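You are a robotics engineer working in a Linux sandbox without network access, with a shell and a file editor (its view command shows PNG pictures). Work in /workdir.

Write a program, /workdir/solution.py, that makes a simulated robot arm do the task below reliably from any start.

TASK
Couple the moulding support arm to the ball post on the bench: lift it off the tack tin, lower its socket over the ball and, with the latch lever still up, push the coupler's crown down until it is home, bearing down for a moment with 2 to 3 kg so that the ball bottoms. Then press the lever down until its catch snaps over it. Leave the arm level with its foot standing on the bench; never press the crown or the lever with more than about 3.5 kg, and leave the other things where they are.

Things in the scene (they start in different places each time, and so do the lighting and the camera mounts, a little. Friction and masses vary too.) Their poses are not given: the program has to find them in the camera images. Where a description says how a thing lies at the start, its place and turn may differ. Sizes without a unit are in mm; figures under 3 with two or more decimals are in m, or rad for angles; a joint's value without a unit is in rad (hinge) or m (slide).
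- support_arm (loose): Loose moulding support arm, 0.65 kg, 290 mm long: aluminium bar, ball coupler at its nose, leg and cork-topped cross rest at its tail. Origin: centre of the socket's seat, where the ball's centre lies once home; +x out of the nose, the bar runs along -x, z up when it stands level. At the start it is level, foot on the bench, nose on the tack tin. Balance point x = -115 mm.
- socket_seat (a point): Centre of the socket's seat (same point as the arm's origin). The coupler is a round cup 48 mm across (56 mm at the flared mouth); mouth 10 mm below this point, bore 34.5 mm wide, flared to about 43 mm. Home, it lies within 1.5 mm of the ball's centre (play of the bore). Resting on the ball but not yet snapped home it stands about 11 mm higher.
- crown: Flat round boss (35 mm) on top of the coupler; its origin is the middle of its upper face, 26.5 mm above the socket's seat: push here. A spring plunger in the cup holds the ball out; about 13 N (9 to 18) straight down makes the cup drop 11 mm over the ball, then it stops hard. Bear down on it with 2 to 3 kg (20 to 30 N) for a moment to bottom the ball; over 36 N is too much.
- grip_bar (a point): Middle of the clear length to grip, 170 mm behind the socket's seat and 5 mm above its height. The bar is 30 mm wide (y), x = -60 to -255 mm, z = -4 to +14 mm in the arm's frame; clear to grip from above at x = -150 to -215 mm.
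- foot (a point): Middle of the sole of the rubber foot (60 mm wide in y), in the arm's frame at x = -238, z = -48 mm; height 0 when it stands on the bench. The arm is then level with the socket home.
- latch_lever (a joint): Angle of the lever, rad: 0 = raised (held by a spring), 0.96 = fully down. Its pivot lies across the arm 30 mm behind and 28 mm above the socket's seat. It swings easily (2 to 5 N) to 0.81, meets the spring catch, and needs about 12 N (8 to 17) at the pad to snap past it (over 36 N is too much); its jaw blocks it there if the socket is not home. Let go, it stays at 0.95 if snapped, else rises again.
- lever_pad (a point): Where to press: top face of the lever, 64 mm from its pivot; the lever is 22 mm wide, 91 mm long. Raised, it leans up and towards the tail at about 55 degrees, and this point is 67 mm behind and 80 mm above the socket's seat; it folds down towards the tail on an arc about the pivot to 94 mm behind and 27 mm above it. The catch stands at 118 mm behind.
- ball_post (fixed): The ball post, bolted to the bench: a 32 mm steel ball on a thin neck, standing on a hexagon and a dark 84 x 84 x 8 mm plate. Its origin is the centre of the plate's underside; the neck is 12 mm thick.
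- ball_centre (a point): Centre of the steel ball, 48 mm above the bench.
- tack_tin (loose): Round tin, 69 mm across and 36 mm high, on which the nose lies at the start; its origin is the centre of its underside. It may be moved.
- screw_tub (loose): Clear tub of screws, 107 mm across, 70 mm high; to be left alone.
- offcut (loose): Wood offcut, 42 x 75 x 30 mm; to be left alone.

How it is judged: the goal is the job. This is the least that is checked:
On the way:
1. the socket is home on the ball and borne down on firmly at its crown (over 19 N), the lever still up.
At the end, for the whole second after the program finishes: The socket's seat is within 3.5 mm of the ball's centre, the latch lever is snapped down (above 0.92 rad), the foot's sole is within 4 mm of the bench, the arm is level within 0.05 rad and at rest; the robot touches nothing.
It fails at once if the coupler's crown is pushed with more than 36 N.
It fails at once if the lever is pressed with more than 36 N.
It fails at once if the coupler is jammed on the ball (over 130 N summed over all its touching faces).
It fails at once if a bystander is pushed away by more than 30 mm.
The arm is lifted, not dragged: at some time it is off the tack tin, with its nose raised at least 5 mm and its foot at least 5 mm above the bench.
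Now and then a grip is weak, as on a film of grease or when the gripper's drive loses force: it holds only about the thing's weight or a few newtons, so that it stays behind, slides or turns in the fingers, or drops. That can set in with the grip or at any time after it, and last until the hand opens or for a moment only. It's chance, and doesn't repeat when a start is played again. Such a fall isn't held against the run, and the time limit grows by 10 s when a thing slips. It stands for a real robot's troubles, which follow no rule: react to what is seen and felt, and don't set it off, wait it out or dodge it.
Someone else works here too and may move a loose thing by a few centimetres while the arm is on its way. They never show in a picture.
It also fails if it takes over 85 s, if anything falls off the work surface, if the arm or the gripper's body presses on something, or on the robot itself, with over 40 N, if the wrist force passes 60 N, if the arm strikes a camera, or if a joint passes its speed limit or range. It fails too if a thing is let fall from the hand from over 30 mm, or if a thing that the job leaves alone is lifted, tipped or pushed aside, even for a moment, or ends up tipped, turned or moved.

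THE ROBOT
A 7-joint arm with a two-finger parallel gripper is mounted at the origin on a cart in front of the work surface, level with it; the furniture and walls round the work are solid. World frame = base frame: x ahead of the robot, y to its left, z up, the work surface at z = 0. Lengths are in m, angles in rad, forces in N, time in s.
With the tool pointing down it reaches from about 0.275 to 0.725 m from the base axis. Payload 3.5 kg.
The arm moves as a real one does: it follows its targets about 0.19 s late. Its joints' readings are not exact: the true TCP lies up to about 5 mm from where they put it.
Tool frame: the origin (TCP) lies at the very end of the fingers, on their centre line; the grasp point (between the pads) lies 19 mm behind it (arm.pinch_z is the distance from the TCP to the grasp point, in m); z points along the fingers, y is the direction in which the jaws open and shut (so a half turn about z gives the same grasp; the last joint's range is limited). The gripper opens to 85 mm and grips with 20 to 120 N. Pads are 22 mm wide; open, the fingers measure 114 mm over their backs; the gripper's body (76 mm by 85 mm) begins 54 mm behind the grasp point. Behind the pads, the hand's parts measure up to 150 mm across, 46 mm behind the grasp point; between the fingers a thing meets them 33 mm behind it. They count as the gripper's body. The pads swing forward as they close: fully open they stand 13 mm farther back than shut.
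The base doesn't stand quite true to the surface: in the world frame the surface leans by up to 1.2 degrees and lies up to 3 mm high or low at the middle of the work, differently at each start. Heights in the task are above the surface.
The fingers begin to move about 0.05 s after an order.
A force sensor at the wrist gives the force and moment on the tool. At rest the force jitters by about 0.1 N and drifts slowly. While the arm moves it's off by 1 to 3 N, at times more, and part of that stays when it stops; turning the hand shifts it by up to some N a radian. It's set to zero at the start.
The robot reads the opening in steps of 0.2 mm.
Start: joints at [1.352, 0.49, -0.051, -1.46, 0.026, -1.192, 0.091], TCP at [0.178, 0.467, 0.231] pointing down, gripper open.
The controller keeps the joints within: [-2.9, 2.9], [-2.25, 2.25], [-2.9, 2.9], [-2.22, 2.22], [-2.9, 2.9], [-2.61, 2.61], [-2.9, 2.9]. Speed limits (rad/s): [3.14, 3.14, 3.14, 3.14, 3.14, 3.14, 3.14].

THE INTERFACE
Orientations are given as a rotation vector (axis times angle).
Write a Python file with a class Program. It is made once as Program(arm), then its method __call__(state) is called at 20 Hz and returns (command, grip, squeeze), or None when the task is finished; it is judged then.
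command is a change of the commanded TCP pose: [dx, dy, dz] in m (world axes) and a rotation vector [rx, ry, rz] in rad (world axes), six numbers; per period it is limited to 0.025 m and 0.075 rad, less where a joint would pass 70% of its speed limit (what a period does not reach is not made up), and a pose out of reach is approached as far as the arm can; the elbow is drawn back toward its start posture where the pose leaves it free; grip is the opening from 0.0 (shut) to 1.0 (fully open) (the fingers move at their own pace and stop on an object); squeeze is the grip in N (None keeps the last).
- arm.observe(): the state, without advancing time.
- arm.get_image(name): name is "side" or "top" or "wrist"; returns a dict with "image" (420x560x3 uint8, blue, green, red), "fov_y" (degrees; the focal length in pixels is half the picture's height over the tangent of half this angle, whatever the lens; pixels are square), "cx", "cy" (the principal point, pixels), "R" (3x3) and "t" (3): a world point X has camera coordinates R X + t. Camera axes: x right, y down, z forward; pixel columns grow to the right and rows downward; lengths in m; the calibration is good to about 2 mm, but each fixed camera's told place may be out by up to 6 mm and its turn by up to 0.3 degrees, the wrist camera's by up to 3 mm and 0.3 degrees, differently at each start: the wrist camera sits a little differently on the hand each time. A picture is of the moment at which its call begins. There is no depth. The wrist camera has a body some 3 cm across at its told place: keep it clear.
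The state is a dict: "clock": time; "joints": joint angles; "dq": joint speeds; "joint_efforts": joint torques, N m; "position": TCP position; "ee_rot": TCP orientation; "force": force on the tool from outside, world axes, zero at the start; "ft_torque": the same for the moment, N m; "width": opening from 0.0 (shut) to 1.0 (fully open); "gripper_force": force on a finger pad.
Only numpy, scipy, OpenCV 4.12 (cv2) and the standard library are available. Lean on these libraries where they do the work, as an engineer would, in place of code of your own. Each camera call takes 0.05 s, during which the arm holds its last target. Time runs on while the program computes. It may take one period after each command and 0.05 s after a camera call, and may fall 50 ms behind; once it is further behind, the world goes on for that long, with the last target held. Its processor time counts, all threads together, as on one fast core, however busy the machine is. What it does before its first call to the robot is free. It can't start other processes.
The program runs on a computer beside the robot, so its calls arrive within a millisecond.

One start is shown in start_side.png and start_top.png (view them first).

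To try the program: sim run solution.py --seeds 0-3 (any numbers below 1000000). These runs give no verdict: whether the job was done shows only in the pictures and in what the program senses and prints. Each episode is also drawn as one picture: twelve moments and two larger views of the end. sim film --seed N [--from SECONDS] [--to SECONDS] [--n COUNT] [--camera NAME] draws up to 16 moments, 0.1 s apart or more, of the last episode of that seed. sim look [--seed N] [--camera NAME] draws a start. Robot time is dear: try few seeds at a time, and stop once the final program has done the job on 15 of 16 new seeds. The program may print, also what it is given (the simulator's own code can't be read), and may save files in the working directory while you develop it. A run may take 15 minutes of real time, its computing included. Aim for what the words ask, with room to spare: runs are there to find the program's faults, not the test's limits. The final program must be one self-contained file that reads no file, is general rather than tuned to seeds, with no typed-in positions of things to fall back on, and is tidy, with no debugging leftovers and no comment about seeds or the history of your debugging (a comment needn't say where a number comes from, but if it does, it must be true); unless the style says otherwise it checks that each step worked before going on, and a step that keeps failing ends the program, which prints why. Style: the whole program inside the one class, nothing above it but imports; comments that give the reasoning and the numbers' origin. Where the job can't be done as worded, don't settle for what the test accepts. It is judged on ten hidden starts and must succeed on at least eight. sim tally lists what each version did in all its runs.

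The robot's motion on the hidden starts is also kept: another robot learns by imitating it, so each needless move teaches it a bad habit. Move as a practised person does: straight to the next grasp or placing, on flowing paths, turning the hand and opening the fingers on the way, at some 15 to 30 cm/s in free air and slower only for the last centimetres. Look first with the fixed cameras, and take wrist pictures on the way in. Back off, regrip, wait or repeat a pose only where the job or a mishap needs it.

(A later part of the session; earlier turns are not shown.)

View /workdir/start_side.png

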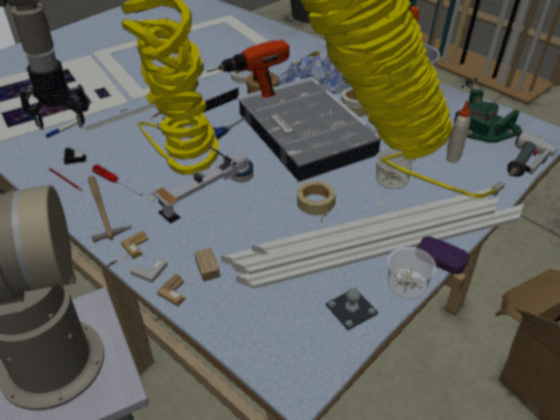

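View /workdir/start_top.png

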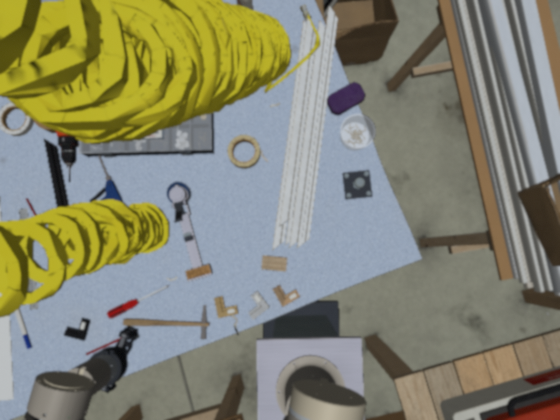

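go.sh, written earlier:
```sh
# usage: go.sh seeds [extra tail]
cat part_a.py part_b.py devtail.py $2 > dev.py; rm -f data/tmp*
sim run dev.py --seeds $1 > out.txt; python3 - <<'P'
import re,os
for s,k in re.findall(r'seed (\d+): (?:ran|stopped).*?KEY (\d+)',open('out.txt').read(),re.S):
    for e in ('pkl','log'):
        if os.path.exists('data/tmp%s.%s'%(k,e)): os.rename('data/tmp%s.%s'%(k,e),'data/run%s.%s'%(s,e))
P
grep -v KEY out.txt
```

```bash
cd /workdir && cat part_a.py
```

```bash
cd /workdir && cat part_b.py; cat go.sh devtail.py tail_slip.tmpl ed.py pk.py sig.py
```

```text
import cv2
import numpy as np
from scipy.spatial.transform import Rotation


class Program:
    """Couples the moulding support arm ("the support") to the ball post.

    The job is one generator, run(), which yields once a control period. Poses are 4x4
    matrices. Lengths are in m, except part sizes, which are in mm where marked.
    """

    class GiveUp(Exception):
        """A step keeps failing: the program ends and says why."""

    class Mishap(Exception):
        """A step went wrong in a way that a fresh grasp can put right."""

    # The support, in its own frame (from the task's description).
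    SEAT_HEIGHT = 0.048                  # above the bench, standing level; the ball's too
    PROUD = 0.011                        # how much higher it rests before it is pushed home
    CROWN = np.array([0, 0, 0.0265])
    PIVOT = np.array([-0.030, 0, 0.028])
    LEVER_UP = 0.96                      # slope of the raised lever; latched it lies flat
    FOOT_X = -0.238
    BAR_Z = 0.005
    BAR_WIDTH = 0.030
    MIDDLE = np.array([-0.162, 0, 0.005])  # where it is best gripped: near the balance point
    # Middles of the cork's top and of the catch's front edge, measured in wrist pictures.
    CORK = np.array([-0.238, 0, 0.021])
    CATCH = np.array([-0.129, 0, 0.033])

    # The robot: each joint's axis and the link after it, fitted to logged joints and TCP poses.
    AXES = np.array([[0, 0, 1], [0, 1, 0], [0, 0, 1], [0, -1, 0], [0, 0, 1], [0, -1, 0], [0, 0, 1]])
    LINKS = np.array([[0, 0, 0.3448], [0, 0.1194, 0], [0, 0, 0.4166], [0, -0.0994, 0],
                      [0, 0, 0.3312], [0, -0.076, 0], [0, 0, 0.361]])
    START = [1.352, 0.49, -0.051, -1.46, 0.026, -1.192, 0.091]
    STROKE = 0.085
    SENSOR = 0.21  # from the TCP back to the force sensor: moment over side force in trial runs
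    # Balls (x, y, z, radius) that cover the hand in the tool frame: fingers, knuckles, body,
    # camera and the barrel up to the wrist.
    HAND = np.array([[0, 0.035, -0.02, 0.016], [0, -0.035, -0.02, 0.016],
                     [0, 0.052, -0.08, 0.018], [0, -0.052, -0.08, 0.018], [0, 0, -0.11, 0.047],
                     [0.065, -0.021, -0.144, 0.02], [0, 0, -0.19, 0.042], [0, 0, -0.27, 0.042]])
    # The same for the last hinge's housing, which stands out 148 mm to the left of the tool's
    # axis, and for the forearm; in the frame at the end of link 5. Sized in the camera pictures.
    WRIST = np.array([[0, -0.076, 0, 0.055], [0, -0.015, 0, 0.052], [0, 0.044, 0, 0.055],
                      [0, 0, -0.09, 0.058], [0, 0, -0.18, 0.06]])
    TIP = np.array([0.011, 0.007])       # half the shut fingertips' end face, in tool x and y

    # The coiled air hose that hangs down to the bench is solid. Felt with the fingertips, it is
    # a column of this radius whose axis leans toward the robot by this much per metre of height.
    HOSE_RADIUS = 0.082
    HOSE_LEAN = np.array([-0.07, 0])

    SPEED = 0.25       # in free air; the double step after a picture is then just allowed
    SQUEEZE = 110.0    # the pads have to hold the nose's moment, about 0.3 N m
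    OPEN = 0.064       # leaves 17 mm either side of the bar
    PAD_DEPTH = 0.016  # fingertips below the bar's middle: they stay above the 30 mm offcut
    LIFT = 0.078       # the foot grazed the stack of mouldings when carried 45 mm high
    STAND_OFF = 0.08   # the hand comes in along its fingers from this far back
    MAP_STEP = 0.003   # cell of the bench map, about one pixel of the top camera

    # ------------------------------------------------------------------ geometry

    @staticmethod
    def pose(place=(0, 0, 0), yaw=0.0, pitch=0.0, roll=0.0):
        """One pose, or a stack of them if any argument is a stack. Pitch > 0 is nose down."""
        angles = np.stack(np.broadcast_arrays(yaw, pitch, roll), -1)
        out = np.zeros(np.broadcast_shapes(np.shape(place)[:-1], angles.shape[:-1]) + (4, 4))
        turn = Rotation.from_euler('ZYX', angles.reshape(-1, 3)).as_matrix()
        out[..., :3, :3] = turn.reshape(angles.shape[:-1] + (3, 3))
        out[..., :3, 3] = place
        out[..., 3, 3] = 1
        return out

    @staticmethod
    def apply(pose, points):
        """Points of a frame, in the frame's parent."""
        return points @ np.swapaxes(pose[..., :3, :3], -1, -2) + pose[..., None, :3, 3]

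    @staticmethod
    def difference(goal, start):
        """The shift and the rotation vector, in world axes, from one pose to another."""
        turn = Rotation.from_matrix(goal[..., :3, :3] @ np.swapaxes(start[..., :3, :3], -1, -2))
        return np.concatenate([(goal - start)[..., :3, 3], turn.as_rotvec()], -1)

    @staticmethod
    def moved(pose, shift, turn=(0, 0, 0), about=None):
        """The pose turned about a world point (its own origin by default), then shifted."""
        out = pose.copy()
        spin = Rotation.from_rotvec(turn).as_matrix()
        about = pose[:3, 3] if about is None else about
        out[:3, :3] = spin @ pose[:3, :3]
        out[:3, 3] = about + spin @ (pose[:3, 3] - about) + shift
        return out

    @staticmethod
    def yaw_of(pose):
        return np.arctan2(pose[1, 0], pose[0, 0])

    def chain(self, joints):
        """The pose at the far end of each of the robot's links; the last is the TCP's."""
        joints, frame, frames = np.asarray(joints), np.eye(4), []
        for k, (axis, link) in enumerate(zip(self.AXES, self.LINKS)):
            cross, angle = np.cross(np.eye(3), axis), joints[..., k, None, None]
            hinge = np.zeros(joints.shape[:-1] + (4, 4))
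            hinge[..., :3, :3] = np.eye(3) + np.sin(angle) * cross + (1 - np.cos(angle)) * (cross @ cross)
            hinge[..., :3, 3], hinge[..., 3, 3] = hinge[..., :3, :3] @ link, 1
            frame = frame @ hinge
            frames.append(frame)
        frames[-1] = frame * [-1, -1, 1, 1]  # the tool frame is half a turn from the flange's
        return frames

    def hand_of(self, state):
        return self.moved(np.eye(4), state['position'], state['ee_rot'])

    def hand_pose(self, place, back=0.0, right=0.0):
        """A hand in the support's frame: jaws across the bar, camera toward the nose, the wrist
        leaning back toward the tail and over to the right."""
        return self.pose(place, 0.0, -np.asarray(back), np.pi + np.asarray(right))

    # ------------------------------------------------------------------ pictures

    @staticmethod
    def project(picture, points):
        seen = points @ picture['R'].T + picture['t']
        return seen[..., :2] / np.maximum(seen[..., 2:], 0.01) * picture['f'] + picture['c']

    @staticmethod
    def unproject(picture, pixels, height):
        """Where the pixels' rays meet a level plane."""
        eye = -picture['t'] @ picture['R']
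        rays = np.c_[(pixels - picture['c']) / picture['f'], np.ones(len(pixels))] @ picture['R']
        return eye + rays * (height - eye[2]) / rays[:, 2:]

    @staticmethod
    def sample(image, pixels):
        """Image values at a 2-D array of pixels; 0 outside the frame."""
        return cv2.remap(image, pixels.astype(np.float32), None, cv2.INTER_LINEAR)

    def develop(self, name, shot, state):
        """Turn a shot into two maps, 'dark' and 'orange', that are 0 on the bench whatever the
        light, and a mask, 'clear', of what neither the robot nor a hose hides."""
        image = shot['image']
        height, width = image.shape[:2]
        picture = dict(name=name, R=np.array(shot['R']), t=np.array(shot['t']),
                       f=height / 2 / np.tan(np.radians(shot['fov_y']) / 2),
                       c=np.array([shot['cx'], shot['cy']]), hand=self.hand_of(state))
        hsv = cv2.cvtColor(cv2.blur(image, (3, 3)), cv2.COLOR_BGR2HSV)
        yellow = cv2.inRange(hsv, (23, 150, 30), (36, 255, 255))
        picture['hose'] = cv2.morphologyEx(yellow, cv2.MORPH_OPEN, np.ones((3, 3)))
        clear = (cv2.dilate(picture['hose'], np.ones((5, 5))) == 0).astype(np.uint8)
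        self.mask_robot(picture, clear, state)
        picture['clear'] = clear

        # The bench fills most of the robot's reach, and is the bluest big thing in it.
        rows, columns = np.mgrid[4:height:8, 4:width:8].reshape(2, -1)
        spots = self.unproject(picture, np.c_[columns, rows], 0.0)
        reach = np.hypot(spots[:, 0], spots[:, 1])
        near = (clear[rows, columns] > 0) & (reach < 0.8) & (spots[:, 0] > 0.2)
        colours = image[rows, columns][near if near.sum() > 50 else slice(None)] + 1.0
        blueness = colours[:, 0] / colours[:, 2]
        bench = np.median(colours[blueness >= np.median(blueness)], axis=0)
        mix = np.array([[-1 / 3, -1 / 3, -1 / 3], [-1, 0, 1]]) / bench
        maps = cv2.transform(image.astype(np.float32), np.c_[mix, [1, 0]])
        picture['dark'], picture['orange'] = cv2.split(cv2.GaussianBlur(maps, (0, 0), 0.7))
        return picture

    def mask_robot(self, picture, clear, state):
        hand, gap = picture['hand'], state['width'] * self.STROKE / 2
        if picture['name'] == 'wrist':
            # The hand fills the frame below the fingertips, but for the gap between open pads.
            corners = np.array([[0.014, 0.003 - gap, 0], [0.014, gap - 0.003, 0]])
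            (left, row), (right, _) = self.project(picture, self.apply(hand, corners)).astype(int)
            clear[row:, :left] = clear[row:, right:] = 0
            clear[350 if gap > 0.025 else 290 if gap > 0.01 else row:] = 0
            return
        frames = [(frame[:3, 3], frame[:3, 1]) for frame in self.chain(state['joints'])]
        (shoulder, _), (elbow, across), (forearm, _), (wrist, housing) = frames[1:5]
        palm, = self.apply(hand, np.array([[0, 0, -0.11]]))
        rods = [(shoulder, elbow, 0.085), (elbow + 0.06 * across, elbow - 0.12 * across, 0.08),
                (forearm, wrist, 0.065), (wrist + 0.05 * housing, frames[5][0], 0.06),
                (frames[5][0], palm, 0.05)]
        for side in (-1, 1):
            knuckle, tip = self.apply(hand, np.array([[0, side * 0.05, -0.075],
                                                      [0, side * (gap + 0.004), -0.008]]))
            rods += [(palm, knuckle, 0.028), (knuckle, tip, 0.017)]
        for start, stop, radius in rods:
            ends = np.array([start, stop])
            depth = max((ends @ picture['R'][2] + picture['t'][2]).min(), 0.2)
            first, second = self.project(picture, ends).round().astype(int).tolist()
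            cv2.line(clear, first, second, 0, int(2 * radius * picture['f'] / depth))

    # ------------------------------------------------------------------ models of the things

    @staticmethod
    def box(x0, x1, half_y, z0, z1):
        """Corners of a box that is symmetric in y; sizes in mm."""
        return np.array([[x, y, z] for x in (x0, x1) for y in (-half_y, half_y)
                         for z in (z0, z1)]) / 1000

    @staticmethod
    def drum(radius, z0, z1):
        """Corners of an upright cylinder on the origin; sizes in mm."""
        return np.array([[radius * np.cos(a), radius * np.sin(a), z] for z in (z0, z1)
                         for a in np.arange(10) * np.pi / 5]) / 1000

    def lever_frame(self, slope):
        """Origin on the pivot, -x along the lever's top face."""
        return self.pose(self.PIVOT, pitch=slope)

    def support_parts(self):
        """Convex parts from bottom to top, each with the map in which its outline shows (bare
        aluminium looks like the bench and only hides other parts). Sizes that the task does
        not give were measured in wrist pictures."""
        lever = self.lever_frame(self.LEVER_UP)
        blade = np.r_[self.box(-10, -10, 11, -3, 0), self.box(-90.4, -86, 11, -7.4, -3.3)]
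        return [(self.box(-255.5, -222.6, 30, -48, -41.5), 'dark'),       # foot
                (self.box(-250, -226, 15, -41, -4), None),                # leg
                (self.box(-255, -60, 15, -4, 14), None),                  # bar
                (self.drum(25, -10, 26), None),                           # cup
                (self.box(-251.6, -224.8, 36.3, 21, 21), 'orange'),       # cork
                (self.box(-142.2, -128.7, 11.9, 14, 33.2), 'dark'),       # catch
                (self.box(-126, -120, 12, 30, 36), None),                 # its roller
                (self.apply(lever, blade), 'dark'),                       # lever
                (self.apply(lever, self.box(-12, 7, 20, -8, 7)), None)]   # its hinge

    def post_parts(self):
        """The plate, and the bolts and ball that hide some of it. Origin: the ball's centre."""
        bolts = [(self.drum(6, -40, -35) + [x, y, 0], None) for x in (-0.031, 0.031)
                 for y in (-0.031, 0.031)]
        return [(self.box(-42, 42, 42, -48, -40), 'dark'), *bolts, (self.drum(17, -14, 14), None)]

    def support_marks(self):
        """Groups of spots on the support, each with a map and the sign it should show there."""
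        def spots(xs, ys, z):
            return np.array([[x, y, z] for x in xs for y in ys]) / 1000
        lever = self.lever_frame(self.LEVER_UP)
        return [(spots((-244, -232), (-28, 0, 28), 21), 'orange', 1),
                (np.r_[spots((-261, -215), (-26, 26), 21), spots([-238], (-46, 46), 21)],
                 'orange', -1),
                (spots([-135], (-7, 0, 7), 31), 'dark', 1),
                (spots((-205, -185, -165), [0], 14), 'dark', -1),
                (self.apply(lever, spots((-80, -60, -40), (-5, 5), -3)), 'dark', 1),
                (spots((-190, -135, -90), (-42, 42), 14), 'dark', -1)]

    def post_marks(self):
        def ring(middle, corner, z):
            return np.array([[r * np.cos(k * np.pi / 4), r * np.sin(k * np.pi / 4), z]
                             for k, r in enumerate([middle, corner] * 4)]) / 1000
        return [(ring(34, 29, -40), 'dark', 1), (ring(50, 68, -48), 'dark', -1),
                (ring(4, 4, 8), 'dark', -0.3)]

    # ------------------------------------------------------------------ finding things

    def likeness(self, marks, poses, pictures):
        """How well each pose puts the marks on their colours, averaged over the pictures."""
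        points = self.apply(poses, np.concatenate([spots for spots, _, _ in marks]))
        total = np.zeros(len(poses))
        for picture in pictures:
            pixels, first = self.project(picture, points), 0
            for spots, shade, sign in marks:
                group = pixels[:, first:first + len(spots)]
                first += len(spots)
                # Black counts no more than dark grey, so the blackest thing does not win.
                value = np.clip(self.sample(picture[shade], group), 0, 0.55)
                total += sign * (value * self.sample(picture['clear'], group)).mean(1)
        return total / len(pictures)

    def search(self, marks, anchor, places, yaws, pitch, pictures):
        """The best pose with the anchor point on one of the places, and its likeness."""
< truncated lines 273-333 >
...ses, (scale * np.c_[normals, -inward]) @ picture['R']

    def fit(self, *things):
        """Fit the things' outlines to the edges in their pictures.

        A thing is (parts, pose, centre, spread, pictures); spread is the uncertainty of its
        shift and of its turn about the centre, along its own axes. Each camera gets an unknown
        sideways shift too. Things seen by the same camera share it, so their relative place
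        is free of that camera's error. Returns the poses, and for each the share of its visible
        outline (counted as 40 points at least) that lies on an edge.
        """
        doubt = dict(top=0.006, side=0.006, wrist=0.0015)
        slots = {name: 6 * len(things) + 2 * k for k, name in enumerate(doubt)}
        spread = np.r_[np.concatenate([thing[3] for thing in things]),
                       np.repeat(list(doubt.values()), 2)]
        change = np.zeros(len(spread))

        def placed(k):
            _, pose, centre, _, _ = things[k]
            return pose @ self.moved(np.eye(4), *change[6 * k:6 * k + 6].reshape(2, 3), centre)

        for window in (0.009, 0.007, 0.005, 0.003, 0.002, 0.002):
            normal, pull = np.diag(spread ** -2.0), -change / spread ** 2
            fitting, visible = np.zeros((2, len(things)), int)
            for k, (parts, _, centre, _, pictures) in enumerate(things):
                pose = placed(k)
                for picture in pictures:
                    slot = slots[picture['name']]
                    picture = dict(picture, t=picture['t'] + np.r_[change[slot:slot + 2], 0])
                    points, misses, gain = self.edge_misses(parts, pose, picture, window)
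                    found = ~np.isnan(misses)
                    visible[k] += len(misses)
                    points, misses, gain = points[found], misses[found], gain[found]
                    own = gain @ pose[:3, :3]
                    rows = np.zeros((len(misses), len(spread)))
                    lever_arm = (points - pose[:3, 3]) @ pose[:3, :3] - centre
                    rows[:, 6 * k:6 * k + 6] = np.c_[own, np.cross(lever_arm, own)]
                    rows[:, slot:slot + 2] = gain @ picture['R'][:2].T
                    # An edge is trusted to a pixel or to the model's 1 mm, whichever is more,
                    # and hardly at all if it is far out in the window.
                    per_metre = np.linalg.norm(gain, axis=1)
                    noise = np.maximum(0.8, 0.001 * per_metre)
                    wide = np.maximum(0.8, 0.5 * window * per_metre)
                    weight = 1 / noise ** 2 / (1 + (misses / wide) ** 2)
                    normal += rows.T @ (rows * weight[:, None])
                    pull += rows.T @ (misses * weight)
                    fitting[k] += (np.abs(misses) < 1.2 * noise).sum()
            change += np.linalg.solve(normal, pull)
        return [placed(k) for k in range(len(things))], fitting / np.maximum(visible, 40)

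    def post_thing(self):
        """The post for fit(), in the first pictures, where nothing hides it."""
        spread = [0.01, 0.01, 0.005, 0.01, 0.01, 0.1]
        return self.post_parts(), self.post, np.zeros(3), spread, self.first_pictures

    def find_post(self):
        top = self.first_pictures[0]
        places = self.patches(top, 'dark', 0.05, self.SEAT_HEIGHT)
        # Only where there is dark plate all round is it worth trying turns.
        plate, _, _ = self.post_marks()
        places = places[np.argsort(-self.likeness([plate], self.pose(places), [top]))[:1200]]
        self.post, score = self.search(self.post_marks(), np.zeros(3), places,
                                       np.radians(np.arange(0, 90, 15)), 0.0, self.first_pictures)
        (self.post,), (fitting,) = self.fit(self.post_thing())
        self.note('post', score, fitting)
        if score < 0.15 or fitting < 0.6:
            raise self.GiveUp('the ball post is not to be seen')

    def find_support(self, pictures, fallen=False):
        """Search the whole bench by the cork. A support that has fallen lies nose down by up to
        0.16 rad (mouth on the bench), or tail up on something."""
        marks = self.support_marks()
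        places = np.concatenate([self.patches(picture, 'orange', 0.4, self.SEAT_HEIGHT + self.CORK[2])
                                 for picture in pictures if picture['name'] != 'side'])
        if not len(places):
            return False
        yaws = np.radians(np.arange(-180, 180, 5))
        self.spread = [0.01, 0.01, 0.01, 0.06, 0.06, 0.08] if fallen else [0.01, 0.01, 0.005, 0.01, 0.01, 0.08]
        tries = []
        for pitch, rise in ((0, 0), (0.08, 0), (0.16, 0), (0.25, 0.02)) if fallen else ((0, 0),):
            pose, _ = self.search(marks, self.CORK, places + [0, 0, rise], yaws, pitch, pictures)
            (pose, post), (fitting, _) = self.fit(
                (self.support_parts(), pose, self.MIDDLE, self.spread, pictures), self.post_thing())
            score = self.likeness(marks, pose[None], pictures)[0]
            self.note('support', score, fitting, pose[:3, 3], Rotation.from_matrix(pose[:3, :3]).as_euler('ZYX'))
            tries.append((fitting if score > 0.4 else 0, pose, post))
        fitting, pose, post = max(tries, key=lambda found: found[0])
        if fitting > 0.6:
            self.support, self.post = pose, post
        return fitting > 0.6

    def find_hose(self, top):
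        """Seen from above, a hanging column runs away from the point under the camera, so its
        yellow pixel nearest that point is the near side of its lowest coil. By touch the solid
        column begins some 5 mm before that."""
        rows, columns = np.nonzero(top['hose'])
        if not len(rows):
            return np.full(2, np.inf)
        under = (-top['t'] @ top['R'])[:2]
        outward = self.unproject(top, np.c_[columns, rows], 0.03)[:, :2] - under
        distance = np.linalg.norm(outward, axis=1)
        nearest = outward[distance < distance.min() + 0.01].mean(0)
        return under + nearest / np.linalg.norm(nearest) * (distance.min() + self.HOSE_RADIUS - 0.005)

    def map_bench(self, top):
        """Update, where the picture shows it, the map of bare bench, and from it each cell's
        distance to the nearest thing or edge. Cell (i, j) is at x = i, y = j - 200 steps."""
        i, j = np.mgrid[0:330, -200:200]
        pixels = self.project(top, np.dstack([i, j, 0 * i]) * self.MAP_STEP)
        shown = self.sample(top['clear'], pixels) > 0
        dark, orange = (cv2.blur(self.sample(top[k], pixels), (3, 3)) for k in ('dark', 'orange'))
        bare = (np.abs(dark) < 0.16) & (np.abs(orange) < 0.09)
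        self.bare = np.where(shown, bare, self.bare).astype(np.uint8)
        # Specks and shavings under about 10 mm wide are nothing to stand clear of.
        solid = cv2.morphologyEx(self.bare, cv2.MORPH_CLOSE, np.ones((4, 4)))
        inside, outside = (cv2.distanceTransform(m, cv2.DIST_L2, 5) for m in (solid, 1 - solid))
        self.room = (inside - outside) * self.MAP_STEP

    # ------------------------------------------------------------------ planning

    @staticmethod
    def shortfall(value, wanted, unit):
        return (np.maximum(wanted - value, 0) / unit) ** 2

    def posture_cost(self, joints, frames):
        """Wanted: 45 mm from the hose; the elbow neither folded to its limit of 2.22 rad nor
        stretched; the wrist not straight, where its other joints would have to spin."""
        balls = np.concatenate([self.apply(frames[6], self.HAND[:, :3]),
                                self.apply(frames[4], self.WRIST[:, :3])], -2)
        radii = np.r_[self.HAND[:, 3], self.WRIST[:, 3]]
        axis = self.hose + balls[..., 2:] * self.HOSE_LEAN
        gap = (np.linalg.norm(balls[..., :2] - axis, axis=-1) - radii).min(-1) - self.HOSE_RADIUS
        elbow, wrist = -joints[..., 3], -joints[..., 5]
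        return (self.shortfall(gap, 0.045, 0.012) + self.shortfall(gap, 0.015, 0.004)
                + self.shortfall(-elbow, -2.12, 0.025) + self.shortfall(elbow, 0.6, 0.07)
                + self.shortfall(wrist, 0.3, 0.06))

    def rehearse(self, joints, legs):
        """Play a stack of candidate motions through a model of the controller. A leg is (goals,
        seconds, steps). Returns the last joints and the worst posture cost of each candidate.

        The elbow swivels as the arm moves, and swings the wrist's housing by centimetres, so the
        pose alone doesn't tell how near the hose is. As fitted to logged moves, the controller
        takes the least joint motion and draws joints 2 to 6 to the start posture at 0.5 per s."""
        joints = np.broadcast_to(joints, (len(legs[0][0]), 7))
        frames, worst = self.chain(joints), 0
        for goals, seconds, steps in legs:
            for left in range(steps, 0, -1):
                axes = [frame[:, :3, :3] @ axis for frame, axis in zip(frames, self.AXES)]
                roots = [0] + [frame[:, :3, 3] for frame in frames[:-1]]
                axes, arms = np.stack(axes, 1), np.stack([frames[6][:, :3, 3] - r for r in roots], 1)
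                effect = np.concatenate([np.cross(axes, arms), axes], -1)
                pull = 0.5 * seconds / steps * (self.START - joints) * [0, 1, 1, 1, 1, 1, 0]
                wanted = self.difference(goals, frames[6]) / left - (pull[:, None] @ effect)[:, 0]
                share = np.linalg.solve(effect.transpose(0, 2, 1) @ effect + 1e-4 * np.eye(6),
                                        wanted[..., None])
                joints = joints + pull + (effect @ share)[..., 0]
                frames = self.chain(joints)
                worst = np.maximum(worst, self.posture_cost(joints, frames))
        return joints, worst

    def halfway(self, starts, goals):
        """The middle of long moves, pushed outward if the wrist would pass within 0.385 m of the
        base axis, where the elbow nears its limit."""
        way = self.difference(goals, starts) / 2
        middle = np.array(np.broadcast_to(starts, np.shape(goals)))
        middle[..., :3, :3] = Rotation.from_rotvec(way[..., 3:]).as_matrix() @ middle[..., :3, :3]
        middle[..., :3, 3] += way[..., :3]
        wrist = middle[..., :2, 3] - self.LINKS[6, 2] * middle[..., :2, 2]
        radius = np.linalg.norm(wrist, axis=-1, keepdims=True)
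        middle[..., :2, 3] += wrist / radius * np.maximum(0.385 - radius, 0)
        return middle

    def room_at(self, points):
        cells = points[..., 1::-1] / self.MAP_STEP + [200, 0]
        return self.sample(self.room, cells)

    def berths(self):
        """The usable ways for the support to lie on the ball, and what speaks against each. The
        foot needs bare bench all round: straight toward the robot it may be over the edge. The
        bar and fingers had better be over bare bench too."""
        ball = self.post[:3, 3]
        poses = self.pose(ball, np.arctan2(ball[1], ball[0]) + np.radians(np.arange(-90, 91, 3)))
        sole = np.array([[self.FOOT_X + x, y, 0] for x in (-0.016, 0.016) for y in (-0.03, 0, 0.03)])
        under = np.array([[x, side * y, 0] for side in (-1, 1) for x, y in
                          ((-0.09, 0.02), (-0.125, 0.02), (-0.165, 0.035), (-0.2, 0.02))])
        cost = (self.shortfall(self.room_at(self.apply(poses, sole)).min(1), 0.028, 0.007)
                + self.shortfall(self.room_at(self.apply(poses, under)).min(1), 0.012, 0.008))
        usable = cost < cost.min() + 12
        return poses[usable], cost[usable]

    def press_leans(self, berths, joints):
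        """For each berth, with the robot's joints as it lets go, the least lean of the hand
        (back, right) that is safe over the lever, on the crown and on the lever; and its cost."""
        leans = np.radians([[back, right] for back in (0, 8) for right in range(0, 36, 7)])
        legs = [((berths[:, None] @ self.hand_pose(stop, *leans.T)).reshape(-1, 4, 4), seconds, steps)
                for stop, seconds, steps in (([-0.115, 0, 0.14], 0.5, 3), ([0, 0, 0.13], 0.5, 2),
                                             ([0, 0, 0.03], 2, 2), ([-0.09, 0, 0.03], 2, 2),
                                             ([-0.09, 0, 0.12], 1, 1))]
        _, cost = self.rehearse(np.repeat(joints, len(leans), 0), legs)
        cost = cost.reshape(len(berths), -1) + ((leans / [0.2, 0.3]) ** 2).sum(1)
        return leans[cost.argmin(1)], cost.min(1)

    def plan(self, grasps):
        """Choose a grasp (the hand in the support's frame) and a berth together: leaning back
        takes the wrist away from the hose but folds the elbow, and the lean stays as it is while
        the support is held."""
        hands, back = self.support @ grasps, self.pose([0, 0, -self.STAND_OFF])
        lift = self.pose([0, 0, self.LIFT])
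        seconds = np.linalg.norm((hands[0] - self.hand)[:3, 3]) / self.SPEED
        approach = [(hands @ back, seconds, 8)] if seconds > 0.3 else []
        joints, cost = self.rehearse(self.state['joints'],
                                     approach + [(hands, 1.2, 2), (lift @ hands, 0.4, 1)])
        # Upright and near the balance point, the pads have the least moment to hold.
        along = grasps[:, 0, 3] - self.PAD_DEPTH * grasps[:, 0, 2]
        cost = cost + (grasps[:, 0, 2] / 0.3) ** 2 + ((along - self.MIDDLE[0]) / 0.018) ** 2
        good = np.argsort(cost)[:14]
        berths, berth_cost = self.berths()
        grasp, berth = (index.ravel() for index in np.meshgrid(good, np.arange(len(berths))))

        resting = berths @ self.pose([0, 0, self.PROUD], pitch=self.PROUD / self.FOOT_X)
        placed = resting[berth] @ grasps[grasp]
        joints, carry_cost = self.rehearse(joints[grasp], [
            (self.halfway(lift @ hands[grasp], lift @ placed), 0.9, 4), (lift @ placed, 1.1, 4),
            (placed, 1.5, 2), (self.pose([0, 0, 0.05]) @ placed, 1, 1)])
        cost = (cost[grasp] + carry_cost).reshape(len(berths), -1)
        best = cost.argmin(1) + np.arange(len(berths)) * len(good)
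        turn = np.arccos(np.clip(berths[:, :3, 0] @ self.support[:3, 0], -1, 1))
        cost = (cost.min(1) + berth_cost + self.press_leans(berths, joints[best])[1]
                + (turn / 0.7) ** 2)
        self.grasp, self.berth_yaw = grasps[grasp[best[cost.argmin()]]], self.yaw_of(berths[cost.argmin()])
        self.note('plan', cost.min(), self.grasp[0, 3] - self.PAD_DEPTH * self.grasp[0, 2], np.degrees(np.arcsin(self.grasp[0, 2])), np.degrees(self.berth_yaw))

    def grasp_choices(self):
        """Pads within the bar's clear length; leaning back 27 degrees at most, the gripper's
        body still passes over the cross rest."""
        along, back = np.meshgrid([-0.162, -0.172, -0.182, -0.192], np.radians(np.arange(-6, 28, 3)))
        middles = np.c_[along.ravel(), np.zeros(along.size), np.full(along.size, self.BAR_Z)]
        return self.hand_pose(middles, back.ravel()) @ self.pose([0, 0, self.PAD_DEPTH])

    def note(self, *a):
        print(*a)
```

```text

    # ------------------------------------------------------------------ moving

    def __init__(self, arm):
        self.arm = arm
        self.job = self.run()
        # Commands are changes of the controller's target, so that target is tracked here. It
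        # begins at the start posture, not at the first reading, which may sag a few mm below.
        self.target = self.sent = self.chain(self.START)[-1]
        self.velocity, self.stepped = np.zeros(6), 0.0
        self.forces = []
        self.opening, self.squeeze = self.OPEN, self.SQUEEZE
        self.bare = 0

    def __call__(self, state):
        self.state, self.hand = state, self.hand_of(state)
        self.forces.append(np.r_[state['force'], state['ft_torque']])
        try:
            next(self.job)
        except StopIteration:
            return None
        except self.GiveUp as reason:
            print('Stopped:', reason)
            return None
        # Stay inside the controller's limits per period; the rest is sent in the next one.
        step = self.difference(self.target, self.sent)
        step /= max(1, np.linalg.norm(step[:3]) / 0.0245, np.linalg.norm(step[3:]) / 0.06)
        self.sent = self.moved(self.sent, step[:3], step[3:])
        return step, self.opening / self.STROKE, self.squeeze

    def look(self, name):
        state = self.arm.observe()
        return self.develop(name, self.arm.get_image(name), state)

    def wrench(self, periods=2):
        """Force and moment at the wrist, averaged over the last periods."""
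        return np.mean(self.forces[-periods:], axis=0)

    def steer(self, goal, speed, onward=0.0):
        """One period toward a goal, with bounded acceleration; returns the way left. The
        velocity carries over from goal to goal, which rounds the corners. A turn counts 0.25 m
        per rad, so that turning and moving end together."""
        now = self.arm.observe()['clock']
        period, self.stepped = np.clip(now - self.stepped, 0.05, 0.1), now  # a picture costs one
        scale = np.repeat([1, 0.25], 3)
        way = self.difference(goal, self.target) * scale
        left = np.linalg.norm(way)
        if left < np.clip(np.linalg.norm(self.velocity) * period, 0.001, 0.004):
            self.target, self.velocity = goal, way / period
            return 0.0
        wanted = way / left * min(speed, np.sqrt(2 * 0.55 * left + onward ** 2), left / period)
        change = wanted - self.velocity
        self.velocity = self.velocity + change / max(1, np.linalg.norm(change) / (0.9 * period))
        step = self.velocity * period / scale
        self.target = self.moved(self.target, step[:3], step[3:])
        return np.linalg.norm(way - self.velocity * period)

    def travel(self, goal, speed, within=0.0, onward=0.0, watch=None):
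        """Move to a goal (a pose, or a function giving its latest value). To flow into the next
        move, stop steering `within` of it, at the speed `onward`."""
        while True:
            if watch:
                watch()
            left = self.steer(goal() if callable(goal) else goal, speed, onward)
            yield
            if left <= within:
                return

    def cross(self, goal, within, onward, watch=None):
        """A long move at full speed, bowed outward if need be."""
        length = np.linalg.norm((goal() - self.target)[:3, 3])
        if length > 0.15:
            via = self.halfway(self.target, goal())
            yield from self.travel(via, self.SPEED, length / 6, self.SPEED, watch)
        yield from self.travel(goal, self.SPEED, within, onward, watch)

    def creep(self, velocity, spin=(0, 0, 0), about=None):
        """One period at a velocity that a force law has chosen."""
        self.target = self.moved(self.target, 0.05 * velocity, 0.05 * np.asarray(spin), about)
        self.velocity, self.stepped = np.r_[velocity, 0, 0, 0], self.state['clock']

    def halt(self):
        """Call back the part of the target's lead that the arm has not yet followed."""
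        self.target = self.moved(self.target, -0.1 * self.velocity[:3])
        self.velocity = np.zeros(6)

    def pause(self, seconds):
        self.velocity = np.zeros(6)
        for _ in range(round(seconds / 0.05)):
            yield

    def guard(self, limit, what):
        """A watch that calls a mishap if the force changes by more than the limit."""
        before = self.wrench()[:3]

        def watch():
            if np.linalg.norm(self.state['force'] - before) > limit:
                raise self.Mishap(what)
        return watch

    def width(self):
        return self.state['width'] * self.STROKE

    # ------------------------------------------------------------------ taking hold

    def track(self):
        """On the way in, check the support's place in a wrist picture every 0.3 s: the fixed
        cameras may be 10 mm out, and someone may have moved it."""
        goal = self.support @ self.grasp
        to_go = np.linalg.norm((goal - self.hand)[:3, 3])
        if self.state['clock'] < self.looked + 0.3 or not 0.03 < to_go < 0.14:
            return
        self.looked = self.state['clock']
        picture, marks = self.look('wrist'), self.support_marks()

        def guesses():
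            """Where it is thought to be; then the likeliest places within 6 cm and 20 degrees.
            The turn is held firm, or the bar's shaded side can pass for the catch's edge."""
            yield self.support
            shifts = np.mgrid[-14:15, -14:15, 0:1].reshape(3, -1).T * 0.0045
            poses = self.pose(shifts + self.MIDDLE, np.radians(np.arange(-20, 21, 4))[:, None])
            poses = self.support @ poses @ self.pose(-self.MIDDLE)
            scores = np.array([self.likeness(marks, turned, [picture]) for turned in poses])
            for turn in np.argsort(-scores.max(1))[:3]:
                yield poses[turn, scores[turn].argmax()]

        self.in_sight = False
        for guess in guesses():
            (pose,), (fitting,) = self.fit(
                (self.support_parts(), guess, self.MIDDLE, self.spread[:5] + [0.015], [picture]))
            catch = self.likeness(marks[2:3], pose[None], [picture])[0]
            self.note('track', to_go, catch, fitting, (self.apply(pose - self.support, self.MIDDLE[None])[0] * 1000), self.yaw_of(pose))
            if fitting > 0.85 and catch > 0.25:
                shift = np.linalg.norm(self.apply(pose - self.support, self.MIDDLE[None])[0, :2])
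                self.support, self.in_sight = pose, True
                if shift > 0.015:
                    self.plan(self.grasp_choices())
                return

    def take_hold(self):
        self.plan(self.grasp_choices())
        self.looked, self.in_sight = -1.0, False
        self.opening = self.OPEN
        bump = self.guard(22, 'the hand ran into something on its way to the bar')

        def goal(height=0.0):
            return self.support @ self.grasp @ self.pose([0, 0, -height])

        def watch():
            bump()
            self.track()

        def funnel():
            """Down along the fingers, but no lower than the hand's alignment allows."""
            aside = np.hypot(*(np.linalg.inv(goal()) @ self.target)[:2, 3])
            return goal(np.clip(6 * (aside - 0.004), 0, self.STAND_OFF))

        yield from self.cross(lambda: goal(self.STAND_OFF), 0.03, 0.1, watch)
        for _ in range(16):
            if self.in_sight:
                break
            watch()
            self.steer(goal(0.1), 0.1)
            yield
        else:
            raise self.Mishap('the support is not where it was seen')
        self.note('descend')
        while np.linalg.norm(self.difference(goal(), self.target)) > 1e-4:
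            yield from self.travel(funnel, 0.13, watch=watch)
            if not self.in_sight:
                raise self.Mishap('the support was lost from sight under the hand')
        yield from self.pause(0.1)
        self.empty = self.wrench()

        # The pads swing forward as they tighten, so they meet the bar gently and the hand gives
        # way a little. Meanwhile, see whether the berth is still clear.
        self.opening, self.squeeze = 0.0, 35.0
        yield
        self.map_bench(self.look('top'))
        self.plan(self.grasp[None])
        for _ in range(16):
            yield
            if self.squeeze < self.SQUEEZE and self.width() < self.BAR_WIDTH + 0.001:
                self.squeeze, self.target = self.SQUEEZE, self.moved(self.target, [0, 0, 0.0015])
            if self.state['gripper_force'] > 0.7 * self.SQUEEZE or self.width() < 0.02:
                break
        self.squeeze = self.SQUEEZE
        self.note('closed', self.width() * 1000, (np.linalg.inv(goal()) @ self.hand)[:3, 3] * 1000, self.wrench(1) - self.empty)
        if abs(self.width() - self.BAR_WIDTH) > 0.005:
            raise self.Mishap('the fingers did not close on the bar')
        if self.state['gripper_force'] < 0.5 * self.SQUEEZE:
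            raise self.Mishap('the grip is weak')
        # The pads centre the bar and square it; along and across them it is where it was seen.
        grasp = self.grasp.copy()
        grasp[[0, 2], 3] = (np.linalg.inv(self.support) @ self.hand)[[0, 2], 3]
        self.held = np.linalg.inv(grasp)
        picture = self.look('wrist')
        column, row = self.project(picture, self.apply(self.hand @ self.held, self.CATCH[None]))[0]
        self.catch_at = int(np.clip(row - 35, 20, 330)), int(np.clip(column - 30, 20, 480))
        self.catch_patch, self.looked = self.catch_view(picture, 0), self.state['clock']

    def catch_view(self, picture, margin):
        row, column = self.catch_at
        return picture['dark'][row - margin:row + 70 + margin, column - margin:column + 60 + margin]

    def check_grip(self):
        """The catch stands just before the fingers, so any slip moves it in the wrist picture:
        10 pixels are about 3 mm of sliding or 4 degrees of turning."""
        self.looked = self.state['clock']
        picture = self.look('wrist')
        match = cv2.matchTemplate(self.catch_view(picture, 10), self.catch_patch, cv2.TM_CCOEFF_NORMED)
        _, best, _, place = cv2.minMaxLoc(match)
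        self.note('grip', best, np.array(place) - 10, self.wrench() - self.empty)
        if best < 0.8 or abs(place[1] - 10) == 10:
            raise self.Mishap('the support slipped in the fingers')
        return picture

    # ------------------------------------------------------------------ onto the ball

    def over_ball(self, height):
        """The hand that holds the seat at a height above the ball's centre. The nose is raised
        by half of what it will rest at, so the socket lands first, while the foot is free."""
        pitch = 0.5 * self.PROUD / self.FOOT_X
        seat = self.pose(self.post[:3, 3] + [0, 0, height], self.berth_yaw, pitch)
        return seat @ np.linalg.inv(self.held)

    def carry(self):
        start = self.hand[2, 3]

        def watch():
            load = self.wrench(3) - self.empty
            aloft = self.hand[2, 3] > start + 0.025
            if self.width() < self.BAR_WIDTH - 0.008:
                raise self.Mishap('the support fell from the fingers')
            if aloft and np.linalg.norm(load[:3]) > 22:
                raise self.Mishap('the support ran into something')
            # It weighs 6.4 N: with half of that gone, or half the squeeze, look at once.
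            suspect = load[2] > -3.2 or self.state['gripper_force'] < 0.5 * self.SQUEEZE
            waited = self.state['clock'] - self.looked
            if aloft and waited > (0.12 if suspect else 0.45):
                self.check_grip()

        # A fallen support lies nose down, and is levelled on the way up.
        seat = self.target @ self.held
        level = self.pose(np.r_[seat[:2, 3], self.SEAT_HEIGHT + self.LIFT], self.yaw_of(seat))
        yield from self.travel(level @ np.linalg.inv(self.held), 0.2, 0.022, 0.15, watch)
        self.note('carry')
        hover = self.over_ball(self.SEAT_HEIGHT + self.LIFT - self.post[2, 3])
        yield from self.cross(lambda: hover, 0.035, 0.05, watch)

    def sight(self):
        """While the hand slows down over the post, find the held support and the post in the same
        cameras. That takes the cameras' and the joints' errors out of the aim."""
        pictures = []
        for name in ('side', 'top', 'wrist'):
            picture = self.check_grip() if name == 'wrist' else self.look(name)
            hand = picture['hand']  # the hand still moves, so put each camera in its frame
            pictures.append(dict(picture, R=picture['R'] @ hand[:3, :3],
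                                 t=picture['R'] @ hand[:3, 3] + picture['t']))
            self.steer(self.over_ball(0.055), 0.15)
            yield
        spread = [0.003, 0.001, 0.004, 0.01, 0.03, 0.012]
        (held, post), fitting = self.fit(
            (self.support_parts(), self.held, self.MIDDLE, spread, pictures), self.post_thing())
        self.note('sight', fitting, self.difference(held, self.held) * 1000, (post - self.post)[:3, 3] * 1000)
        self.held, self.post = held, post

    def lower(self):
        """Lower each end until it carries its share of the weight, about 3 N, and let the ball
        push the flared mouth sideways. Returns whether the ball is in the socket."""
        yield from self.travel(self.over_ball(0.029), 0.09, 0.002, 0.02)
        self.note('lower')
        for _ in range(3):
            self.creep(np.array([0, 0, -0.015]))
            yield
        free, resting = self.wrench(3), 0
        for _ in range(70):
            seat = self.hand @ self.held
            height = seat[2, 3] - self.post[2, 3]
            force, moment = (self.wrench() - free).reshape(2, 3)
            sensor = self.hand[:3, 3] - self.SENSOR * self.hand[:3, 2]
            moment = moment + np.cross(sensor - seat[:3, 3], force)
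            on_foot = moment @ seat[:3, 1] / -self.FOOT_X
            on_ball = force[2] - on_foot
            self.dbg('ins', height * 1000, on_ball, on_foot, force[:2], seat[2, 0])
            resting += on_ball > 1.8 and on_foot > 2.5
            if resting or height < -0.004:
                break
            nose, tail = (0.014 * np.clip(1 - load / 4, -0.7, 1) for load in (on_ball, on_foot))
            if seat[2, 0] > 0.09:  # the rim is on the ball: don't tip the arm further
                tail = min(tail, nose)
            push = np.linalg.norm(force[:2])
            aside = force[:2] / max(push, 1e-6) * np.clip(0.0025 * (push - 0.8), 0, 0.007)
            self.creep(np.r_[aside, -nose], seat[:3, 1] * (tail - nose) / self.FOOT_X,
                       (self.target @ self.held)[:3, 3])
            yield
        self.note('landed', resting, (seat - self.post)[:3, 3] * 1000, seat[2, 0])
        # With the rim on top of the ball the seat would stand up to 26 mm high.
        return resting and 0.0 < height < 0.022

    def place(self):
        for _ in range(3):
            yield from self.sight()
< truncated lines 304-310 >
...@ self.held
        self.target = self.moved(self.target, [0, 0, (self.hand - self.target)[2, 3] + 0.001])
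        yield from self.let_go()

    def let_go(self):
        self.velocity, self.opening = np.zeros(6), 0.052
        for _ in range(20):
            yield
            if self.width() > 0.04:
                break
        # Straight up, until the fingers are above the catch and the cross rest.
        yield from self.travel(self.moved(self.target, [0, 0, 0.085]), self.SPEED, 0.04, self.SPEED)

    def on_ball(self):
        offset = (self.support - self.post)[:3, 3]
        return np.hypot(*offset[:2]) < 0.014 and -0.008 < offset[2] < 0.022

    # ------------------------------------------------------------------ crown and lever

    def fingertip(self, point, by_edge=False):
        """The shut hand that touches a point of the support with the lowest part of its tip, or
        with the tip's tailward edge, as it meets the sloping lever."""
        back, right = self.lean
        lowest = self.TIP * [-max(by_edge, min(back / 0.1, 1)), min(right / 0.1, 1)]
        return self.support @ self.hand_pose(point, back, right) @ self.pose(-np.r_[lowest, 0])

    def press(self, free, aim, floor, brisk, enough):
        """Press straight down until enough(push, height), but not below the floor.

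        The target is held a small lead below the fingertip's measured height, and the lead
        shrinks as the push nears its aim, so little piles up in the arm's 0.19 s delay. Pressed
        on the bench, the arm was 6 to 12 N/mm stiff and its force went on rising at up to 40 N/s
        after it had stopped; so the lead goes by the push to be expected 0.2 s ahead. Above the
        height `brisk` no hard stop can come, and the lead may be longer."""
        extra, before = 0.0, np.inf
        for _ in range(120):
            push, height = self.state['force'][2] - free[2], self.hand[2, 3]
            if enough(push, height):
                return True
            if height < floor:
                break
            rise = max(self.forces[-1][2] - self.forces[-3][2], 0) / 0.1
            short = aim - push - 0.2 * rise
            # Joint friction can swallow a short lead: lengthen it while nothing gives.
            stalled, before = before - height < 0.00015, height
            extra = max(extra + 0.000022 * short, 0) if stalled and push > 4 else extra * 0.8
            # Near the aim the lead stays short and does not reverse, or the push would swing.
            longest = 0.0008 if push > aim - 4 else 0.0038 if height > brisk else 0.0024
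            lead = max(min(0.0008 + 0.00014 * short, longest) + extra,
                       0.0001 if push < aim + 3 else -0.001)
            self.dbg('press', height * 1000, push, lead * 1000)
            # Give way to side loads, which would tip the support or bind the ball in its bore.
            aside = np.clip(0.0004 * (self.wrench()[:2] - free[:2]), -0.003, 0.003) * (push > 6)
            self.creep(np.r_[aside, (min(height - lead, self.target[2, 3] + 0.001) - self.target[2, 3]) / 0.05])
            yield
        return False

    def push_home(self):
        # Over the raised lever, whose end stands 103 mm above the seat, shutting the fingers.
        self.lean = self.press_leans(self.support[None], self.state['joints'][None])[0][0]
        self.opening = 0.0
        bump = self.guard(15, 'the hand ran into something on its way to the crown')
        yield from self.travel(self.fingertip([-0.115, 0, 0.135]), self.SPEED, 0.02, 0.2, bump)
        pictures = [self.look('wrist')]
        self.steer(self.fingertip([-0.02, 0, 0.13]), 0.2, 0.2)
        yield
        pictures.append(self.look('side'))
        spread = [0.003, 0.003, 0.003, 0.01, 0.02, 0.02]
        before = self.support
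        (self.support,), (fitting,) = self.fit(
            (self.support_parts(), self.support, self.MIDDLE, spread, pictures))
        self.note('resting', fitting, (self.support - before)[:3, 3] * 1000, (self.support - self.post)[:3, 3] * 1000)
        if fitting < 0.55 or not self.on_ball():
            raise self.Mishap('the socket is not resting on the ball')
        yield from self.travel(self.fingertip([-0.02, 0, 0.13]), 0.2, 0.035, 0.2, bump)
        yield from self.travel(self.fingertip(self.CROWN + [0, 0, 0.04]), 0.2, 0.02, 0.1, bump)
        yield from self.travel(self.fingertip(self.CROWN + [0, 0, 0.006]), 0.1, 0.001, 0.015, bump)
        self.note('crown')

        # The aim, 25 N, is the middle of 2 to 3 kg. The ball has bottomed once the cup has dropped
        # most of its 11 mm (or stands that low already) and has then stood for 0.4 s under 21 N.
        crown = self.fingertip(self.CROWN)[2, 3]
        home = crown - (self.support - self.post)[2, 3]
        touched, firm = [], []

        def bottomed(push, height):
            if push > 4:
                touched.append(height)
            if push > 21 and (touched[0] - height > 0.007 or height < home + 0.004):
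                firm.append(height)
            return len(firm) >= 8 and firm[-8] - height < 0.0007

        pressed = yield from self.press(self.wrench(3), 25, home - 0.012, home + 0.009, bottomed)
        height = self.hand[2, 3]
        self.note('home', pressed, (height - home) * 1000, (touched[:1] - height) * 1000, (touched[:1] - crown) * 1000)
        if not pressed:
            raise self.Mishap('the socket did not go home')
        # The touch gives the support's height better than any picture.
        yaw = self.yaw_of(self.support)
        self.support = self.pose(self.support[:3, 3], yaw)
        self.support[2, 3] += height - self.fingertip(self.CROWN)[2, 3]
        self.post[2, 3] = self.support[2, 3]
        self.velocity = np.zeros(6)

    def latch(self):
        """Follow the lever's arc, 68 mm from its pivot: on the pad, and clear of the catch."""
        def pad(slope):
            point, = self.apply(self.lever_frame(np.radians(slope)), np.array([[-0.068, 0, 0]]))
            return self.fingertip(point, by_edge=True)

        yield from self.travel(self.fingertip(self.CROWN + [0, 0, 0.04]), 0.15, 0.018, 0.15)
        yield from self.travel(pad(72), 0.15, 0.01, 0.08)
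        free, bump = self.wrench(3), self.guard(16, 'the lever does not swing freely')
        for slope in (55, 42, 30, 20):
            yield from self.travel(pad(slope), 0.08, 0.008, 0.06, bump)
        # It meets the catch at 8.6 degrees, 10 mm above flat.
        yield from self.travel(pad(13), 0.05, 0.001, 0.012, bump)
        self.note('lever')
        flat = pad(0)[2, 3]
        # 22 N overcomes the stiffest catch; past it, a light push on the stop will do.
        snapped = yield from self.press(free, 22, flat - 0.008, flat + 0.004,
                                        lambda push, height: height < flat + 0.003 and push > 11)
        self.note('latched', snapped, (self.hand[2, 3] - flat) * 1000)
        self.velocity = np.zeros(6)
        yield from self.travel(self.moved(self.target, [0, 0, 0.095]), 0.2)
        yield from self.pause(0.15)

        pictures = [self.look('side')]
        spots = np.array([[x, y, -0.002] for x in (-0.085, -0.07, -0.055) for y in (-0.005, 0.005)])
        down, up = (self.likeness([(self.apply(self.lever_frame(slope), spots), 'dark', 1)],
                                  self.support[None], pictures)[0] for slope in (0, self.LEVER_UP))
        self.note('lever seen', down, up)
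        if not snapped or up > down + 0.05:
            raise self.Mishap('the lever did not stay down')

    # ------------------------------------------------------------------ mishaps

    def set_down(self):
        """Put a slipped support down gently, with its foot and the fingers over bare bench."""
        seat = self.hand @ self.held
        under = np.array([[x, y, 0] for x in (-0.25, -0.22, -0.16) for y in (-0.035, 0.035)])
        shifts = np.mgrid[-12:13, -12:13, 0:1].reshape(3, -1).T * 0.01
        goals = self.pose(shifts) @ self.target
        room = self.room_at(self.apply(seat, under) + shifts[:, None]).min(1)
        cost = (self.shortfall(room, 0.015, 0.005) + (np.linalg.norm(shifts, axis=1) / 0.03) ** 2
                + self.rehearse(self.state['joints'], [(goals, 0.5, 2)])[1])
        goal, before = goals[cost.argmin()], self.wrench()
        self.note('set down', shifts[cost.argmin()])
        while self.steer(goal, 0.1) > 0 and np.linalg.norm((self.wrench() - before)[:2]) < 12:
            yield
        # Nose down on the bench the fingertips are 25 mm above it. Turning the bar back between
        # tight pads takes some force, so only a hard stop ends the way down earlier.
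        for _ in range(80):
            if self.hand[2, 3] < 0.027 or self.state['force'][2] - self.empty[2] > 14:
                break
            self.creep(np.array([0, 0, -0.05 if self.target[2, 3] > 0.055 else -0.025]))
            yield
        self.halt()

    def recover(self):
        """Stop, put down what is still held, rise, and find the support afresh."""
        self.halt()
        yield from self.pause(0.3)
        if self.opening == 0 and self.width() > 0.02:
            yield from self.set_down()
            yield from self.let_go()
        elif self.opening == 0 and self.width() > 0.003:
            yield from self.let_go()
        above = self.target @ self.pose([0, 0, -max(0.17 - self.target[2, 3], 0.01) / -self.target[2, 2]])
        yield from self.travel(above, 0.2, 0.04, 0.15)
        self.opening = self.OPEN
        # If the robot hides it from here, draw back toward the base, out of the top view.
        bearing = np.clip(np.arctan2(above[1, 3], above[0, 3]), -0.6, 0.6)
        aside = self.pose([0, 0, 0.25], bearing) @ self.hand_pose([0.33, 0, 0])
        for stand in (above, aside):
            yield from self.travel(stand, 0.2)
            yield from self.pause(0.3)
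            # An order out of reach is not carried out, so check the tracked target too.
            if np.linalg.norm((self.hand - self.target)[:3, 3]) > 0.005:
                self.target = self.sent = self.hand
            pictures = [self.look(name) for name in ('top', 'side', 'wrist')]
            if self.find_support(pictures, fallen=True):
                return
        raise self.GiveUp('the support is not to be seen standing upright')

    # ------------------------------------------------------------------ the job

    def run(self):
        self.first_pictures = [self.look('top'), self.look('side')]
        self.find_post()
        if not self.find_support(self.first_pictures):
            raise self.GiveUp('the support is not to be seen')
        self.hose = self.find_hose(self.first_pictures[0])
        self.map_bench(self.first_pictures[0])
        for tries_left in range(4, -1, -1):
            try:
                if not self.on_ball():
                    yield from self.take_hold()
                    yield from self.carry()
                    yield from self.place()
                yield from self.push_home()
                yield from self.latch()
                print('Done: the socket is home and the lever is latched.')
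                return
            except self.Mishap as mishap:
                print('Mishap:', mishap)
                yield from self.recover()
                if not tries_left:
                    raise self.GiveUp(f'five tries failed; in the last, {mishap}')

    def dbg(self, *a):
        pass
# usage: go.sh seeds [extra tail]
cat part_a.py part_b.py devtail.py $2 > dev.py; rm -f data/tmp*
sim run dev.py --seeds $1 > out.txt; python3 - <<'P'
import re,os
for s,k in re.findall(r'seed (\d+): (?:ran|stopped).*?KEY (\d+)',open('out.txt').read(),re.S):
    for e in ('pkl','log'):
        if os.path.exists('data/tmp%s.%s'%(k,e)): os.rename('data/tmp%s.%s'%(k,e),'data/run%s.%s'%(s,e))
P
grep -v KEY out.txt


import pickle, os
_Base = Program
class Program(_Base):
    def __init__(s, arm):
        _Base.__init__(s, arm); s.L=[]; s.I=[]; s.N=[]; s.key=None
    def note(s,*a):
        np.set_printoptions(precision=3,suppress=True,linewidth=200)
        t=s.arm.observe()['clock']; s.N.append((t,)+a); print('%.2f'%t,*[('%.3f'%x if isinstance(x,float) else x) for x in a])
    def develop(s,name,shot,state):
        s.I.append((name,shot,state,getattr(s,'support',None),getattr(s,'held',None)))
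        if s.key is None: s.key='%d'%(abs(shot['t'][0])*1e9); print('KEY',s.key)
        return _Base.develop(s,name,shot,state)
    def dump(s): pickle.dump((s.L,s.I,s.N,getattr(s,'hose',None)),open('/workdir/data/tmp%s.pkl'%s.key,'wb'))
    def __call__(s,st):
        r=_Base.__call__(s,st); s.L.append((st,s.target,s.opening))
        if r is None: s.dump()
        else: pickle.dump((st,s.target,s.opening),open('/workdir/data/tmp%s.log'%s.key,'ab'))
        return r

_B2=Program
class Program(_B2):
    def __call__(s,st):
        r=_B2.__call__(s,st)
        if r is None: return r
        ev,dt,dur,w=CFG
        t=[n[0] for n in s.N if n[1]==ev]
        if t and t[0]+dt<=st['clock']<t[0]+dt+dur and not getattr(s,'over',0):
            if s.opening>0: s.over=1
            else: return r[0],w/85,20.
        return r
class Ed:
    def __init__(s,f): s.f=f;s.s=open(f).read()
    def rep(s,a,b):
        assert s.s.count(a)==1,(s.s.count(a),a);s.s=s.s.replace(a,b)
    def span(s,a,b,new):
        i=s.s.index(a);j=s.s.index(b,i);s.s=s.s[:i]+new+s.s[j:]
    def save(s): open(s.f,'w').write(s.s)
from sig import *
for s in sys.argv[1:]:
    L,I,N,_=pickle.load(open('data/run%s.pkl'%s,'rb'));T=np.array([l[0]['clock'] for l in L]);F=np.array([l[0]['force'] for l in L])
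    ev=[(n[0],n[1]) for n in N if n[1] in('descend','carry','lower','landed','resting','crown','home','lever','latched')]+[(T[-1],'')]
    out=[]
    for (a,n),(b,_) in zip([(0,'appr')]+ev,ev):
        m=(T>=a+.15*(n in('home','latched','carry')))&(T<b+.15*(n in('crown','lever')));f=F[m]-F[m][0 if n not in('home','latched','landed') else -1]
        out.append('%s %.0f/%.0f'%(n,np.abs(f[:,2]).max(),np.linalg.norm(f,axis=1).max()))
    print(s,' '.join(out))
    a=[n[0] for n in N if n[1]=='crown'];b=[n[0] for n in N if n[1]=='home']
    if a and b:
        m=(T>=a[-1])&(T<b[-1]+.25);f=F[m,2]-F[m,2][6:10].mean();print('   r %.2f'%np.hypot(*L[np.argmax(m)][0]['position'][:2]),'%.1fs'%(b[-1]-a[-1]),' '.join('%d'%round(x) for x in f[-26:]))
import sys
from u import *
def load(seed):
    f=open('data/run%s.log'%seed,'rb');L=[]
    while True:
        try:L.append(pickle.load(f))
        except EOFError:return L
if __name__=='__main__':
  L=load(sys.argv[1]);a,b=map(float,sys.argv[2:4]);k=int(sys.argv[4]) if len(sys.argv)>4 else 1
  np.set_printoptions(formatter={'float':lambda x:'%6.2f'%x})
  for st,T,o in [l for l in L if a<=l[0]['clock']<=b][::k]:
    print('%5.2f'%st['clock'],(st['position']*1000).round(1),(T[:3,3]-st['position'])*1000,'F',st['force'],'M',st['ft_torque'],'w %.1f %.0f'%(st['width']*85,st['gripper_force']))
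```

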